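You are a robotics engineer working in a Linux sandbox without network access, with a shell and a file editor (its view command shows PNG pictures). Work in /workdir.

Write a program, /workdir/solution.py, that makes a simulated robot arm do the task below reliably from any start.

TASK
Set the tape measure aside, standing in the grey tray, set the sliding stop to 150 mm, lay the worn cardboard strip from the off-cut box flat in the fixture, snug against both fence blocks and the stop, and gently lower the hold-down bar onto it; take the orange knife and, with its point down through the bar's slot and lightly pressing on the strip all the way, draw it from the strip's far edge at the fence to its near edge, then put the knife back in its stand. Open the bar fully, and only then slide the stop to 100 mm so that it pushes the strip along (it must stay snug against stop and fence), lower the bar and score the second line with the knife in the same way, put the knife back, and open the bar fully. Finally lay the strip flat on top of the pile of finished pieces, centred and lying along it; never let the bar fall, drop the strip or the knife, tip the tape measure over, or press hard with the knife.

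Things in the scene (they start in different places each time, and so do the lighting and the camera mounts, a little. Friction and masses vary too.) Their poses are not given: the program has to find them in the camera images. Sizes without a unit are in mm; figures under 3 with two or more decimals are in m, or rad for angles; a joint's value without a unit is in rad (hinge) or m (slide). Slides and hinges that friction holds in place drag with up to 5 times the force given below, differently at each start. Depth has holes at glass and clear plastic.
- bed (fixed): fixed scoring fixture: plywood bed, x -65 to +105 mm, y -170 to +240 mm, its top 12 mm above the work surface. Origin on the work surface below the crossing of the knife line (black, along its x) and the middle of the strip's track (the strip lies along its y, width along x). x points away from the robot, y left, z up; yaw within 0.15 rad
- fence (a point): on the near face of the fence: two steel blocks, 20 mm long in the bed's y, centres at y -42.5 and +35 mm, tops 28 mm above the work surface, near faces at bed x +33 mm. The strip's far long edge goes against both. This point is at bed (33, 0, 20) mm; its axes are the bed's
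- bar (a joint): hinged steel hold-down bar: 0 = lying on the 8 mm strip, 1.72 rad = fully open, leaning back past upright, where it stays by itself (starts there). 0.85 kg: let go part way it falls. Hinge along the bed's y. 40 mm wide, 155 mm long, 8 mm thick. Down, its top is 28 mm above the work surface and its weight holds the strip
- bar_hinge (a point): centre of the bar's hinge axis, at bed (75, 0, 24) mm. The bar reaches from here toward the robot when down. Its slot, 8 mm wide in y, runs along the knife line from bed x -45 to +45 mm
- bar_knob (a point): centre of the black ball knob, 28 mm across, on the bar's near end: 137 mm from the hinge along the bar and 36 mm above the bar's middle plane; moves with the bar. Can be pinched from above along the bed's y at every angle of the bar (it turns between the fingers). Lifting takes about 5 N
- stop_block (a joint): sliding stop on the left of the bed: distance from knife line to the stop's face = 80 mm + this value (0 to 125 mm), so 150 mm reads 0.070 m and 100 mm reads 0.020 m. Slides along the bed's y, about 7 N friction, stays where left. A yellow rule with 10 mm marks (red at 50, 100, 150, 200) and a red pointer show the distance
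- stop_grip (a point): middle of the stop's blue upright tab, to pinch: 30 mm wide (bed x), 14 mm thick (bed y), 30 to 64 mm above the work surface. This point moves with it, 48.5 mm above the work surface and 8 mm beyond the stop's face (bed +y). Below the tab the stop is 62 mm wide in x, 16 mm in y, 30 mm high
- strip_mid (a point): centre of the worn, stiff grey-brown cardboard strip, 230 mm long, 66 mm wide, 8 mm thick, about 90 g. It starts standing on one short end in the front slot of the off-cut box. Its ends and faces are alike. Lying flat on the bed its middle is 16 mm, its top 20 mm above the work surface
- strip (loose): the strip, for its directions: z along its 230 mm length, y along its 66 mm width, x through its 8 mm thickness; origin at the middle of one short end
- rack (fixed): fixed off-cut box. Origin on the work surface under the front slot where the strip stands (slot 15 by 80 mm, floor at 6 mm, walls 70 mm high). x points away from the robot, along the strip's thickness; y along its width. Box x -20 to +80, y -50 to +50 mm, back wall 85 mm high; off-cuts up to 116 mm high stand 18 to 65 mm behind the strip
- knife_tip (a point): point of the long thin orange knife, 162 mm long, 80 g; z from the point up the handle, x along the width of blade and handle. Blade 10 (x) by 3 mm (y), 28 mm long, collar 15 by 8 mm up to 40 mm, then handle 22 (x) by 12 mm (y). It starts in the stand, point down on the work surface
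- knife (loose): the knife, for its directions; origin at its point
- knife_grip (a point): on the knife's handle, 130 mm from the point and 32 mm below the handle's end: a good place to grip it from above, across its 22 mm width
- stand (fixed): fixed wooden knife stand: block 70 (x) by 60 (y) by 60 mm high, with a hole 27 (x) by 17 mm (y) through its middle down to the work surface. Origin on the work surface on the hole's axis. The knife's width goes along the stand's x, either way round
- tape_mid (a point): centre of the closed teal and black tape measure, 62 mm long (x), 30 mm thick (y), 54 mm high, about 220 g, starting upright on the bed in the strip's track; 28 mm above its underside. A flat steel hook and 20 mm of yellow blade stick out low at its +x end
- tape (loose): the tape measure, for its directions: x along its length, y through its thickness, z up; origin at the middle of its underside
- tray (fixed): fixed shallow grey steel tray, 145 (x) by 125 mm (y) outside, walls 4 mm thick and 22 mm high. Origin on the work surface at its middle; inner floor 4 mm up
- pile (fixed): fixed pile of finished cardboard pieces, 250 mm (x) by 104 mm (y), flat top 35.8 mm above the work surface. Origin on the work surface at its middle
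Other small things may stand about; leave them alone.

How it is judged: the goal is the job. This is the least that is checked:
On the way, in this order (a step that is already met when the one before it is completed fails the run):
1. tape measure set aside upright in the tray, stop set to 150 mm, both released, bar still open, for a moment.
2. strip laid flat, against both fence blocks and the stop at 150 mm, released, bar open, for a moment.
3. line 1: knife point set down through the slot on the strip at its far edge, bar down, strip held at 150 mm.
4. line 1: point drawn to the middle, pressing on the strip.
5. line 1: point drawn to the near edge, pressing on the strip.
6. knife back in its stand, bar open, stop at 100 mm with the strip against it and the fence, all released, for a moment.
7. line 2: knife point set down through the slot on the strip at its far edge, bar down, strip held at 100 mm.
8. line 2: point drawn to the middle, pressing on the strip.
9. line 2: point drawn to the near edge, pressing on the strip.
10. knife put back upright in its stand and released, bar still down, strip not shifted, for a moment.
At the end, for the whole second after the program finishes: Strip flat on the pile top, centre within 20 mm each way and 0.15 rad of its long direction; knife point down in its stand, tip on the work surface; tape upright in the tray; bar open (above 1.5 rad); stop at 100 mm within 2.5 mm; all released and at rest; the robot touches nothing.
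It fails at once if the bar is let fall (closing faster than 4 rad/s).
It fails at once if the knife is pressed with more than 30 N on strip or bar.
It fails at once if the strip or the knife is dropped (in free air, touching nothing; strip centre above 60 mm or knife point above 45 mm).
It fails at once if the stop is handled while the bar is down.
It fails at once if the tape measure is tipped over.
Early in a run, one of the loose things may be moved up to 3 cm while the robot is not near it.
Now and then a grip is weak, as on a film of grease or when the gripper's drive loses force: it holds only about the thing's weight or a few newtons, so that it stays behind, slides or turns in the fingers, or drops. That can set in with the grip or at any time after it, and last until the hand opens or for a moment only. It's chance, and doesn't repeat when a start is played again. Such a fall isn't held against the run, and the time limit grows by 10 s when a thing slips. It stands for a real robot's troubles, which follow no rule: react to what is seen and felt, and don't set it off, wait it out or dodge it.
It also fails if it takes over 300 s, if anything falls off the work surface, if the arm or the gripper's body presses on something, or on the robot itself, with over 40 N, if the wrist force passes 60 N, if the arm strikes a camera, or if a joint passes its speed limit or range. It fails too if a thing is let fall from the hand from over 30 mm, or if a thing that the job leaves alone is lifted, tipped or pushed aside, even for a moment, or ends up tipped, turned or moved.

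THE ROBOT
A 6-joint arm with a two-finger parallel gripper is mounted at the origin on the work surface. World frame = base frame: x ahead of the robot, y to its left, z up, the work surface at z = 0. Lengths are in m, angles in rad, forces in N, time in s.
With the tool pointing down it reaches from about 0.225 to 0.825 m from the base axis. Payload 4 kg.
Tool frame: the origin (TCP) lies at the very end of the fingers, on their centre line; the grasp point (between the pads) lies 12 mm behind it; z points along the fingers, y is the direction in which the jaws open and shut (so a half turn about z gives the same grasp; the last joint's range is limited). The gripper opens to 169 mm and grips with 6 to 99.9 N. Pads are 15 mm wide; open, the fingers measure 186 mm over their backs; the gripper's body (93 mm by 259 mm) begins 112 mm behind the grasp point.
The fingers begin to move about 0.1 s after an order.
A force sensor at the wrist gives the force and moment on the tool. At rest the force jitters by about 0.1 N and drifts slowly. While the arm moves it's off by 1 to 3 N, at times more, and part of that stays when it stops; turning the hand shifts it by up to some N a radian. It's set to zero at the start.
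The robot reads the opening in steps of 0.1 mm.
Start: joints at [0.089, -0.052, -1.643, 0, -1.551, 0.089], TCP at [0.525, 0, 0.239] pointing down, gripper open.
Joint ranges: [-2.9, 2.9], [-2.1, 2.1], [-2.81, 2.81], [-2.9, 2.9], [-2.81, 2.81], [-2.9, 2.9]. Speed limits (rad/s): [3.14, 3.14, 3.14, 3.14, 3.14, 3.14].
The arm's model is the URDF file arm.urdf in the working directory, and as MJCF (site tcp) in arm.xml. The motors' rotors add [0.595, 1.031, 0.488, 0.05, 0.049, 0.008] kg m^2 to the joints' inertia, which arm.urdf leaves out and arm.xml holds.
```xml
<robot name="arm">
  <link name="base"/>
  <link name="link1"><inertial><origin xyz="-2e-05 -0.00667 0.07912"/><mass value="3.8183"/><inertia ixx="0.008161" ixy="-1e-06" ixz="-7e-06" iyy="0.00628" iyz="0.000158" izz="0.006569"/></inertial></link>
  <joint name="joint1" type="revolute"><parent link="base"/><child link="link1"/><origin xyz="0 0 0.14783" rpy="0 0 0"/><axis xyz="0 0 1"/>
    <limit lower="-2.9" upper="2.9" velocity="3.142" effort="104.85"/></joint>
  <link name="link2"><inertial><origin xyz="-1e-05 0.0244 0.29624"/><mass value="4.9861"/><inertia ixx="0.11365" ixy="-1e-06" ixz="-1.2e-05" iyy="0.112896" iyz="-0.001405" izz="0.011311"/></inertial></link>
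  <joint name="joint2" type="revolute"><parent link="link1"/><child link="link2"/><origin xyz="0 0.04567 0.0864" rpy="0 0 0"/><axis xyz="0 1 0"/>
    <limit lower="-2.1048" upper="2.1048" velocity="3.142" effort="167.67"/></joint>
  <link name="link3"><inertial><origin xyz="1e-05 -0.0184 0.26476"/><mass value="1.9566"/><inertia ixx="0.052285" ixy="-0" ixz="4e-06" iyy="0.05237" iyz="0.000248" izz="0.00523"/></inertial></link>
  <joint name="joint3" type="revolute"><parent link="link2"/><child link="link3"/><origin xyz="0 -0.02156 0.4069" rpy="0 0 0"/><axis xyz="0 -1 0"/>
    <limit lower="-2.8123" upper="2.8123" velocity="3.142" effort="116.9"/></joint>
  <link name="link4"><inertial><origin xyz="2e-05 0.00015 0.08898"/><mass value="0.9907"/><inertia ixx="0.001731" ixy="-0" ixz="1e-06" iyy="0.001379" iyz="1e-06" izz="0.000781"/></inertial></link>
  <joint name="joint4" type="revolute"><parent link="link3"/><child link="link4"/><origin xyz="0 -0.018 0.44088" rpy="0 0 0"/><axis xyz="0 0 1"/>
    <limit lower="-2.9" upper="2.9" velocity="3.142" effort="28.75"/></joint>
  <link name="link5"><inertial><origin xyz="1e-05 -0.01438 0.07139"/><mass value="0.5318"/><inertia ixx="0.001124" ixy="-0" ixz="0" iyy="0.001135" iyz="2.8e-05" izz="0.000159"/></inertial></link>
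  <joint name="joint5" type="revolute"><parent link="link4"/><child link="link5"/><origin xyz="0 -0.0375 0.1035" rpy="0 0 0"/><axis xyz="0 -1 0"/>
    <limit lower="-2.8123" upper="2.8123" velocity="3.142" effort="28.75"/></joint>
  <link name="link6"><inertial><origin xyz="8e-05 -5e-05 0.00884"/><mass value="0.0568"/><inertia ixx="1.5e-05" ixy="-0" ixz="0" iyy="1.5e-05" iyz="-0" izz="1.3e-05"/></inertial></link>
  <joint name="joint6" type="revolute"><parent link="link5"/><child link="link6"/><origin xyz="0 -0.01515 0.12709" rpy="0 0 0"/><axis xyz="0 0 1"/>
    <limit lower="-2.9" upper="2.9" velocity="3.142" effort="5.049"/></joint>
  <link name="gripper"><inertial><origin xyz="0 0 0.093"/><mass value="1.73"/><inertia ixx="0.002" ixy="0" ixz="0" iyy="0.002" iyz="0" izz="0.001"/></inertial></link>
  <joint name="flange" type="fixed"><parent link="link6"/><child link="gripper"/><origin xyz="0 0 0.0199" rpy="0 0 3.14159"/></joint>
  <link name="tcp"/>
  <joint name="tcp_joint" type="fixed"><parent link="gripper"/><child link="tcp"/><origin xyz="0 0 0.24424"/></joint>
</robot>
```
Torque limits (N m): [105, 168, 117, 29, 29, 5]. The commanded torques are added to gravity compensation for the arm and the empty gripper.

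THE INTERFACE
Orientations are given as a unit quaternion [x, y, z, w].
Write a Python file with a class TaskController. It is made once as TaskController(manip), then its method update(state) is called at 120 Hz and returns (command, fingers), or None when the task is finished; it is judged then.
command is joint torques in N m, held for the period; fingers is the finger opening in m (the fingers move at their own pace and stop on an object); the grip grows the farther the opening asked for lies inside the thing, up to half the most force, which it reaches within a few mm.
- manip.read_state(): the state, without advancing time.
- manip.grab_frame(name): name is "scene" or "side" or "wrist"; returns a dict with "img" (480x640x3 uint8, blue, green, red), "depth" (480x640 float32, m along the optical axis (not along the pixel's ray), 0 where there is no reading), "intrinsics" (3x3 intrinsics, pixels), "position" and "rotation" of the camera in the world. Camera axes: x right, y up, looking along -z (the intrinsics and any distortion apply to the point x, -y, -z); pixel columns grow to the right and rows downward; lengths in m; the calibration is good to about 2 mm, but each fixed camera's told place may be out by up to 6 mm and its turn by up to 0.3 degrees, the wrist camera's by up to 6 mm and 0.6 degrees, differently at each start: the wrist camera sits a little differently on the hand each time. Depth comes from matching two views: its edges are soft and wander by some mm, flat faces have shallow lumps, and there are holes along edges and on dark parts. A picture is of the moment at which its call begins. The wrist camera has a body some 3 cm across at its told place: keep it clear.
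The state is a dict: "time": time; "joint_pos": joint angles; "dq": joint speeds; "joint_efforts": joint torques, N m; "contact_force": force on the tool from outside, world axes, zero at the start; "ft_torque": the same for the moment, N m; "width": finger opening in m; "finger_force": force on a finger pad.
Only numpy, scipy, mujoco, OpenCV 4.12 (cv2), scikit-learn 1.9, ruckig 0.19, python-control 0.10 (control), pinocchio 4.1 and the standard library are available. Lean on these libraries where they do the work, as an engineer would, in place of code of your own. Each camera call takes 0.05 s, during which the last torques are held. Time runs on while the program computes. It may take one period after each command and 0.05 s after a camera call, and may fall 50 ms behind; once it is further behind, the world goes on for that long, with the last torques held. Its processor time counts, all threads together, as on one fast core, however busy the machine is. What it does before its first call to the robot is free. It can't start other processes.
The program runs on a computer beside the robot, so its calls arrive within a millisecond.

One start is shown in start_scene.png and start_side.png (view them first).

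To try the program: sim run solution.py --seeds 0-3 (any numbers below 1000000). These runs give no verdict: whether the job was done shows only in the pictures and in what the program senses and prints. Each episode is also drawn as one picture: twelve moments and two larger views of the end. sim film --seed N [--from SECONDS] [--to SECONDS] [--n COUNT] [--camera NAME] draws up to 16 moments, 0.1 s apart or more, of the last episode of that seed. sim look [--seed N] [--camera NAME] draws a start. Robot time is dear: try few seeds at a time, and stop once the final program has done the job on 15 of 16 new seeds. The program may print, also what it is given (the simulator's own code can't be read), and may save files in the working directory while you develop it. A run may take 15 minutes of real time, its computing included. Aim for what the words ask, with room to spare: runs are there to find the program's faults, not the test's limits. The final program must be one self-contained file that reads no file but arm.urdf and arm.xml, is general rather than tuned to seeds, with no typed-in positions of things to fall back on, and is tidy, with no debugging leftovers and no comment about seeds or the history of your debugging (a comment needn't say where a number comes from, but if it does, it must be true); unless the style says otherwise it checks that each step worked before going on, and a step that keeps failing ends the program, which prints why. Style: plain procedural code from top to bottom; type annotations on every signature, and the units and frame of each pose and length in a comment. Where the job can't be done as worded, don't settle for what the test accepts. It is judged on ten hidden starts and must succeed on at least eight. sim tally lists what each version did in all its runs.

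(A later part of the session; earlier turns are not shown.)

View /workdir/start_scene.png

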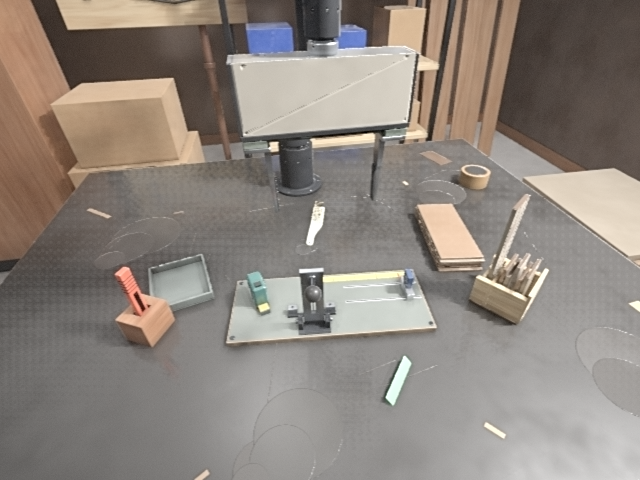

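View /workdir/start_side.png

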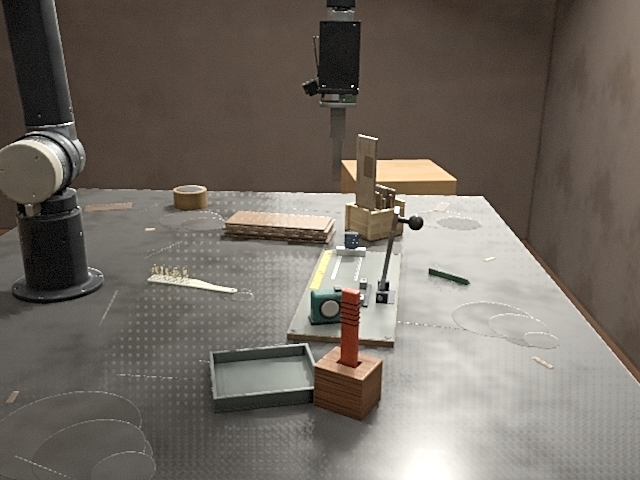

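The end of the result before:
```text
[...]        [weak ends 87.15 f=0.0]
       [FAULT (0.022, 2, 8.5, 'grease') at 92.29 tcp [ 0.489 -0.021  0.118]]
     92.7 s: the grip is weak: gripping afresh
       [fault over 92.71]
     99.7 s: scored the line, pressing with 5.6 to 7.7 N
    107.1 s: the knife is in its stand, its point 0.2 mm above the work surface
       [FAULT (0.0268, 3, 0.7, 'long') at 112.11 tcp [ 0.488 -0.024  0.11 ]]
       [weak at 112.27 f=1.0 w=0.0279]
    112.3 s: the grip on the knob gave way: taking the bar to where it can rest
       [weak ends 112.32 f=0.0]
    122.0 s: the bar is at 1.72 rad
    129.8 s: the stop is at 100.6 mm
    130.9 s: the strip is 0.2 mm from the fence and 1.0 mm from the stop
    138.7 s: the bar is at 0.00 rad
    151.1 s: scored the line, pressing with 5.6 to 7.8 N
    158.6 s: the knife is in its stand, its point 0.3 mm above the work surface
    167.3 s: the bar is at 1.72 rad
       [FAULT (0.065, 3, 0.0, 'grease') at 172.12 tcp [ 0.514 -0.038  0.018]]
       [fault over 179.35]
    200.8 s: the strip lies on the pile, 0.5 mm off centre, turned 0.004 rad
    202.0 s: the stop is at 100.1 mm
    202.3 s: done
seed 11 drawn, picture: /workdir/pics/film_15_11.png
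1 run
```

```bash
cd /workdir; cat > dev/t6.py <<'EOF'
from lib import *
def boxpts(pose,lo,hi):
    g=np.stack(np.meshgrid(*[np.linspace(a,b,max(2,int((b-a)/.008)+2)) for a,b in zip(lo,hi)]),-1).reshape(-1,3);return transform(pose,g)
for r in ('f5fe','9ee8','998d','f7d3','4073','4069','6859','adba','46f1','0fa7','060c'):
    for n in frames(r)[5:9]:
        v,tcp,f=load(r,float(n[-10:-4]))
        if 7.4<f['t']<10.5:
            t=see_tape(v)
            if t is not None and abs(tcp[1,3])<.2: print(r,t[:2,3],round(heading(t),2));break
for r in ('f5fe','9ee8'):
    sc=scene_of(r)
    P=np.vstack([boxpts(sc.bed@at(*HINGE,pitch=1.66),(-.155,-.02,-.004),(-.06,.02,.004)),boxpts(at(*knob_centre(sc.bed,1.66)),(-.012,)*3,(.012,)*3),boxpts(sc.stand,(-.011,-.014,.1),(.011,.014,.162))])
    level=carrying_level(0.031, [(sc.stand, 0.085, STAND_TOP + 0.008)])
    for x,y,yaw in product((-.01,.025),(-.12,-.07),(-.75,-.4,0,.4,.75)):
        tape=sc.bed@at(x,y,.012,yaw);res=[]
        for tilt,turn,h,a,sh in product((0,.15,.3,.45),(0,-.35,.35,-.7,.7),(.014,.024),(0,-.012),(0,)):
            g=hand(a,0,h,0,tilt);place=sc.tray@at(sh,0,TRAY_FLOOR,turn)
            way=[raised(p,level(p[:3,3])-p[2,3]) for p in between(tape,place,10)]
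            res.append((min(room(p@g,.055,P)[0] for p in (tape,*way,place)),tilt,turn,h,a))
        b=lambda f:np.round(max(x for x in res if f(x)),3)
        print(r,x,y,yaw,b(lambda x:x[3]==.014 and x[4]==0),b(lambda x:x[4]==0),b(lambda x:True))
EOF
python3 dev/t6.py | grep -v found
```

```text
f5fe [ 0.5362 -0.1179] -0.56
9ee8 [ 0.5261 -0.1068] -0.7
998d [ 0.5263 -0.0564] 0.41
f7d3 [ 0.5366 -0.0996] -0.29
4073 [ 0.5136 -0.0922] -0.77
4069 [ 0.5059 -0.1231] -0.44
6859 [ 0.5369 -0.0998] 0.07
adba [ 0.5369 -0.0994] -0.11
46f1 [ 0.5234 -0.1579] 0.41
0fa7 [ 0.5337 -0.152 ] 0.38
060c [ 0.5015 -0.0629] -0.72
f5fe -0.01 -0.12 -0.75 [ 0.006  0.15  -0.7    0.014  0.   ] [0.007 0.15  0.    0.024 0.   ] [ 0.007  0.15   0.     0.024 -0.012]
f5fe -0.01 -0.12 -0.4 [ 0.007  0.    -0.7    0.014  0.   ] [0.015 0.    0.35  0.024 0.   ] [ 0.017  0.    -0.7    0.024 -0.012]
f5fe -0.01 -0.12 0 [0.022 0.    0.35  0.014 0.   ] [0.027 0.    0.35  0.024 0.   ] [0.027 0.    0.35  0.024 0.   ]
f5fe -0.01 -0.12 0.4 [0.043 0.    0.    0.014 0.   ] [0.045 0.    0.    0.024 0.   ] [0.045 0.    0.    0.024 0.   ]
f5fe -0.01 -0.12 0.75 [0.048 0.    0.    0.014 0.   ] [0.052 0.    0.    0.024 0.   ] [0.052 0.    0.    0.024 0.   ]
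f5fe -0.01 -0.07 -0.75 [0.    0.45  0.7   0.014 0.   ] [ 0.001  0.3   -0.35   0.024  0.   ] [ 0.008  0.15   0.     0.024 -0.012]
f5fe -0.01 -0.07 -0.4 [0.018 0.    0.35  0.014 0.   ] [0.02  0.    0.35  0.024 0.   ] [0.02  0.    0.35  0.024 0.   ]
f5fe -0.01 -0.07 0 [0.036 0.    0.35  0.014 0.   ] [0.036 0.    0.35  0.024 0.   ] [0.036 0.    0.35  0.024 0.   ]
f5fe -0.01 -0.07 0.4 [0.047 0.    0.    0.014 0.   ] [0.049 0.    0.    0.024 0.   ] [0.049 0.    0.    0.024 0.   ]
f5fe -0.01 -0.07 0.75 [0.05  0.    0.    0.014 0.   ] [0.054 0.    0.    0.024 0.   ] [0.054 0.    0.    0.024 0.   ]
f5fe 0.025 -0.12 -0.75 [0.    0.45  0.7   0.014 0.   ] [0.    0.45  0.7   0.024 0.   ] [0.    0.45  0.7   0.024 0.   ]
f5fe 0.025 -0.12 -0.4 [0.    0.45  0.7   0.014 0.   ] [0.    0.45  0.7   0.024 0.   ] [ 0.006  0.15  -0.35   0.024 -0.012]
f5fe 0.025 -0.12 0 [0.027 0.    0.35  0.014 0.   ] [0.028 0.    0.35  0.024 0.   ] [ 0.031  0.     0.     0.024 -0.012]
f5fe 0.025 -0.12 0.4 [0.054 0.    0.    0.014 0.   ] [0.054 0.    0.    0.024 0.   ] [0.054 0.    0.    0.024 0.   ]
f5fe 0.025 -0.12 0.75 [0.054 0.    0.    0.014 0.   ] [0.054 0.    0.    0.024 0.   ] [0.054 0.    0.    0.024 0.   ]
f5fe 0.025 -0.07 -0.75 [0.    0.45  0.7   0.014 0.   ] [0.    0.45  0.7   0.024 0.   ] [0.    0.45  0.7   0.024 0.   ]
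f5fe 0.025 -0.07 -0.4 [0.006 0.15  0.35  0.014 0.   ] [0.008 0.15  0.35  0.024 0.   ] [0.008 0.15  0.35  0.024 0.   ]
f5fe 0.025 -0.07 0 [0.027 0.    0.35  0.014 0.   ] [0.028 0.    0.35  0.024 0.   ] [ 0.036  0.     0.     0.024 -0.012]
f5fe 0.025 -0.07 0.4 [0.042 0.    0.    0.014 0.   ] [0.043 0.    0.    0.024 0.   ] [0.043 0.    0.    0.024 0.   ]
f5fe 0.025 -0.07 0.75 [0.046 0.    0.    0.014 0.   ] [0.047 0.    0.    0.024 0.   ] [0.047 0.    0.    0.024 0.   ]
9ee8 -0.01 -0.12 -0.75 [0.023 0.45  0.7   0.014 0.   ] [0.024 0.45  0.7   0.024 0.   ] [ 0.033  0.45   0.7    0.024 -0.012]
9ee8 -0.01 -0.12 -0.4 [0.066 0.45  0.7   0.014 0.   ] [0.067 0.45  0.7   0.024 0.   ] [ 0.078  0.45   0.7    0.024 -0.012]
9ee8 -0.01 -0.12 0 [ 0.097  0.45  -0.7    0.014  0.   ] [ 0.097  0.45  -0.7    0.014  0.   ] [ 0.105  0.45  -0.7    0.014 -0.012]
9ee8 -0.01 -0.12 0.4 [ 0.061  0.45  -0.7    0.014  0.   ] [ 0.063  0.45  -0.7    0.024  0.   ] [ 0.068  0.45  -0.7    0.024 -0.012]
9ee8 -0.01 -0.12 0.75 [ 0.041  0.45  -0.7    0.014  0.   ] [ 0.043  0.45  -0.7    0.024  0.   ] [ 0.043  0.45  -0.7    0.024  0.   ]
9ee8 -0.01 -0.07 -0.75 [0.033 0.45  0.7   0.014 0.   ] [0.034 0.45  0.7   0.024 0.   ] [ 0.046  0.45   0.7    0.024 -0.012]
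9ee8 -0.01 -0.07 -0.4 [0.077 0.45  0.35  0.014 0.   ] [0.077 0.45  0.35  0.024 0.   ] [ 0.089  0.45   0.35   0.024 -0.012]
9ee8 -0.01 -0.07 0 [ 0.119  0.45  -0.7    0.014  0.   ] [ 0.12   0.45  -0.7    0.024  0.   ] [ 0.132  0.45  -0.7    0.024 -0.012]
9ee8 -0.01 -0.07 0.4 [ 0.09   0.45  -0.7    0.014  0.   ] [ 0.091  0.45  -0.7    0.024  0.   ] [ 0.098  0.45  -0.7    0.024 -0.012]
9ee8 -0.01 -0.07 0.75 [ 0.068  0.45  -0.7    0.014  0.   ] [ 0.07   0.45  -0.7    0.024  0.   ] [ 0.076  0.45  -0.7    0.024 -0.012]
9ee8 0.025 -0.12 -0.75 [0.    0.45  0.7   0.014 0.   ] [0.    0.45  0.7   0.024 0.   ] [ 0.001  0.45   0.7    0.024 -0.012]
9ee8 0.025 -0.12 -0.4 [0.032 0.45  0.7   0.014 0.   ] [0.033 0.45  0.7   0.024 0.   ] [ 0.043  0.45   0.7    0.024 -0.012]
9ee8 0.025 -0.12 0 [ 0.074  0.45  -0.7    0.014  0.   ] [ 0.076  0.45  -0.7    0.024  0.   ] [ 0.083  0.45  -0.7    0.014 -0.012]
9ee8 0.025 -0.12 0.4 [ 0.044  0.45  -0.7    0.014  0.   ] [ 0.047  0.45  -0.7    0.024  0.   ] [ 0.05   0.45  -0.7    0.024 -0.012]
9ee8 0.025 -0.12 0.75 [ 0.021  0.3   -0.7    0.014  0.   ] [ 0.028  0.3   -0.7    0.024  0.   ] [ 0.028  0.3   -0.7    0.024  0.   ]
9ee8 0.025 -0.07 -0.75 [0.008 0.45  0.7   0.014 0.   ] [0.009 0.45  0.7   0.024 0.   ] [ 0.02   0.45   0.7    0.024 -0.012]
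9ee8 0.025 -0.07 -0.4 [0.045 0.45  0.7   0.014 0.   ] [0.045 0.45  0.7   0.024 0.   ] [ 0.057  0.45   0.7    0.024 -0.012]
9ee8 0.025 -0.07 0 [ 0.084  0.45  -0.35   0.014  0.   ] [ 0.085  0.45  -0.35   0.024  0.   ] [ 0.097  0.45  -0.35   0.024 -0.012]
9ee8 0.025 -0.07 0.4 [ 0.074  0.45  -0.7    0.014  0.   ] [ 0.075  0.45  -0.7    0.024  0.   ] [ 0.079  0.45  -0.7    0.024 -0.012]
9ee8 0.025 -0.07 0.75 [ 0.051  0.45  -0.7    0.014  0.   ] [ 0.054  0.45  -0.7    0.024  0.   ] [ 0.059  0.45  -0.7    0.024 -0.012]
```

```bash
cd /workdir; PYTHONPATH=dev python3 - <<'EOF'
from ed import Ed
e=Ed()
e.rep('''def look(robot''','''def corrected(view: View, mount: Pose) -> View:
    """The same view with its camera's pose corrected by mount (camera frame)."""
    camera = view.camera @ mount
    return replace(view, camera=camera, points=cv2.transform(view.points, (camera @ inverse(view.camera))[:3]))


def look(robot''')
e.rep("from dataclasses import dataclass, field","from dataclasses import dataclass, field, replace")
e.rep('''            camera = told.camera @ mount_of(values)
            points = cv2.transform(told.points, (camera @ inverse(told.camera))[:3])
            view = View(told.hsv, points, told.smooth, camera, told.intrinsics)
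            sparse = points[::14, ::14]''','''            view = corrected(told, mount_of(values))
            sparse = view.points[::14, ::14]''')
e.rep("to_camera = inverse(camera)","to_camera = inverse(view.camera)")
e.rep("    tall = thinned(points[points[:, 2] > 0.075], 0.006)\n","")
e.cut("    view = yield from look_down(robot, (tray[:3, 3] + stand","def put_tape_aside",'''    tray_view = yield from look_down(robot, (tray[:3, 3] + stand[:3, 3]) / 2, -np.pi / 2)
    tray = fit_block(tray_view, tray, TRAY_SIZE, TRAY_TOP, 0.0, 0.018)
    stand = fit_block(tray_view, stand, STAND_SIZE, STAND_TOP, 0.0, 0.018)
    pile_view = yield from look_down(robot, pile[:3, 3], heading(pile) + np.pi / 2, 0.27)
    pile = fit_block(pile_view, pile, PILE_SIZE, PILE_TOP, 0.0, 0.02)
    if tray is None or stand is None or pile is None:
        raise JobError("the wrist camera does not find the tray, the knife stand and the pile")
    views = [corrected(view, robot.mount) for view in views] + [tray_view]
    points = np.vstack([points] + [surface_points(view) for view in views])
    tall = thinned(points[points[:, 2] > 0.075], 0.006)
    report(robot, "found the fixture, the tray, the knife stand, the pile and the strip")
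    return Scene(bed, tray, stand, pile, tall, np.empty((0, 3)), np.median(strip_top, axis=0))


def move_tape(robot: Robot, scene: Scene, tape: Pose) -> Steps[None]:
    """One try at taking the tape measure from its pose tape to the middle of the tray.

    If the wide hand cannot pass both the bar and the knife with it, it is first set square on the bed.
    """
    opening, low = 0.055, 0.031  # m: between the fingers; of the tape's underside, just above the fence
    level = carrying_level(low, [(scene.stand, 0.085, STAND_TOP + 0.008)])
    places = [(scene.tray @ at(z=TRAY_FLOOR, yaw=turn), 0.004 * abs(turn)) for turn in (0.0, -0.35, 0.35, -0.7, 0.7)]
    square = scene.bed @ at(-0.01, -0.095, BED_TOP, 0.15)
    if abs(heading(square) - heading(tape)) > 0.15 or not near(tape[:3, 3], square[:3, 3], 0.015):
        places.append((square, 0.01))
    options = []
    for (place, cost), tilt in product(places, (0.0, 0.2, 0.4, 0.6, 0.8)):
        grasp = hand(0, 0, 0.014, 0, tilt)
        way = [raised(pose, level(pose[:3, 3]) - pose[2, 3]) for pose in between(tape, place, 10)]
        options.append(((grasp, place), cost + 0.01 * tilt, [pose @ grasp for pose in (tape, *way, place)]))
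    grasp, place = first(ranked(options, opening, scene.tall), "move the tape measure")
    robot.opening = opening
    yield from travel(robot, raised(tape @ grasp, 0.065))
    again = see_tape((yield from look(robot)))
    if again is None or not near(again[:3, 3], tape[:3, 3], 0.006):
        report(robot, "the tape measure has moved")
        return
    if not (yield from pick_up(robot, tape @ grasp, TAPE_SIZE[1], raised(tape @ grasp, low - tape[2, 3]))):
        return
    load = Load(TAPE_SIZE[1], grasp, see_held_tape)
    if (yield from carry(robot, load, place, level)):
        yield from move(robot, raised(place @ load.grasp, 0.005), 0.08, pressed(robot, 8.0))
        yield from touch_down(robot, 0.008, 4.0)
        yield from relax(robot)
    yield from release(robot, opening)


''')
e.rep('''-0.04, 0])
    for _ in range(ATTEMPTS + 1):''','''-0.04, 0])
    for _ in range(ATTEMPTS + 2):''')
e.save()
EOF
cat > dev/t7.py <<'EOF'
from lib import *
import solution
for r in ('f5fe','9ee8','998d','f7d3'):
    sc=scene_of(r);out=[];print(r,len(sc.tall))
    for x,y,yaw in product((-.03,0,.028),(-.145,-.1,-.06),(-.85,-.5,0,.5,.85)):
        tape=sc.bed@at(x,y,.012,yaw);got={}
        def fake(options,purpose): got['o']=next(options,None); raise JobError('x')
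        solution.first=fake;t0=time.process_time()
        try: run(move_tape(Robot(None,{},np.zeros(6),0),sc,tape))
        except JobError: pass
        if got['o'] is None: out.append(f'NONE{x,y,yaw}');continue
        g,p=got['o'];level=carrying_level(0.031, [(sc.stand, 0.085, STAND_TOP + 0.008)])
        way=[raised(q,level(q[:3,3])-q[2,3]) for q in between(tape,p,25)]
        out.append(f"{'S' if p[2,3]>.01 else 'D'}{np.arctan2(g[2,0],g[0,0]):.1f}:{min(room(q@g,.055,sc.tall)[0] for q in (tape,*way,p))*1e3:.0f}")
    print(' '.join(out),round(time.process_time()-t0,2))
    # the stop, over its range
    for y in (.1,.15,.18,.205): print(y,[round(room(sc.bed@hand(0,y+.008,TAB_MIDDLE,0,t)@at(z=.012),.034,sc.tall)[0]*1e3) for t in (0,.2,.4,.6)],end=' ')
    print()
EOF
python3 dev/t7.py | grep -v found
```

```text
f5fe 1064
S0.0:30 S0.0:33 S0.0:31 D0.0:36 D0.0:45 S0.4:35 S0.0:30 D0.0:18 D0.0:41 D0.0:47 S0.4:43 S0.0:37 D0.0:30 D0.0:44 D0.0:49 S0.2:21 S0.2:29 D0.0:21 D0.0:49 D0.0:51 S0.8:40 S0.2:23 D0.0:26 D0.0:51 D0.0:53 S0.6:46 S0.2:37 D0.0:32 D0.0:53 D0.0:54 S0.8:8 D0.0:11 D0.0:32 D0.0:56 D0.0:55 S0.8:20 S0.6:42 D0.0:31 D0.0:56 D0.0:56 S0.6:27 S0.4:37 D0.0:29 D0.0:45 D0.0:42 0.07
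0.1 [60, 83, 106, 127] 0.15 [61, 70, 77, 88] 0.18 [38, 41, 51, 65] 0.205 [13, 18, 31, 49] 
9ee8 1060
D0.0:43 D0.0:41 D0.0:47 D0.0:23 D0.2:27 D0.4:35 D0.0:30 D0.0:55 D0.0:34 D0.0:26 D0.4:42 D0.0:37 D0.0:60 D0.0:41 D0.0:33 D0.0:21 D0.0:25 D0.0:29 D0.2:24 D0.2:25 D0.6:21 D0.4:45 D0.0:41 D0.0:32 D0.0:25 D0.6:45 D0.2:37 D0.0:48 D0.0:31 D0.0:25 D0.8:6 D0.6:37 D0.0:22 D0.2:23 S0.0:63 D0.8:18 D0.6:42 D0.0:28 D0.0:22 D0.0:22 D0.6:27 D0.4:37 D0.0:30 D0.0:22 D0.0:25 0.07
0.1 [58, 81, 104, 127] 0.15 [59, 68, 79, 93] 0.18 [32, 42, 56, 71] 0.205 [9, 22, 39, 56] 
998d 1426
S0.2:34 S0.0:36 S0.0:45 D0.0:41 D0.0:50 S0.4:29 S0.0:24 D0.0:26 D0.0:44 D0.0:50 S0.4:36 S0.0:31 D0.0:30 D0.0:47 D0.0:50 D0.0:8 S0.2:24 D0.0:23 D0.0:50 D0.0:50 S0.6:15 S0.4:40 D0.0:31 D0.0:50 D0.0:50 S0.6:40 S0.2:30 D0.0:35 D0.0:50 D0.0:50 NONE(0.028, -0.145, -0.85) S0.6:30 D0.0:23 D0.0:50 D0.0:50 S0.8:14 S0.6:36 D0.0:23 D0.0:50 D0.0:50 S0.8:44 S0.4:31 D0.0:23 D0.0:38 D0.0:38 0.09
0.1 [53, 76, 98, 114] 0.15 [49, 51, 59, 73] 0.18 [19, 22, 37, 54] 0.205 [0, 3, 21, 40] 
f7d3 1033
D0.0:43 D0.0:40 D0.0:31 D0.2:27 D0.2:19 D0.4:35 D0.0:30 D0.0:37 D0.0:25 D0.2:29 D0.4:42 D0.0:37 D0.0:41 D0.0:35 D0.2:27 D0.0:20 D0.0:24 D0.2:35 D0.6:24 S0.0:40 D0.6:21 D0.2:23 D0.0:36 D0.0:21 D0.2:24 D0.6:44 D0.2:36 D0.0:28 D0.0:23 D0.0:23 D0.8:6 D0.6:37 D0.2:25 S0.0:24 S0.0:46 D0.8:17 D0.6:41 D0.2:30 D0.2:26 D0.4:22 D0.6:26 D0.4:36 D0.0:30 D0.0:24 D0.2:28 0.08
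0.1 [59, 82, 105, 127] 0.15 [60, 77, 92, 108] 0.18 [38, 55, 72, 87] 0.205 [21, 38, 55, 71]
```

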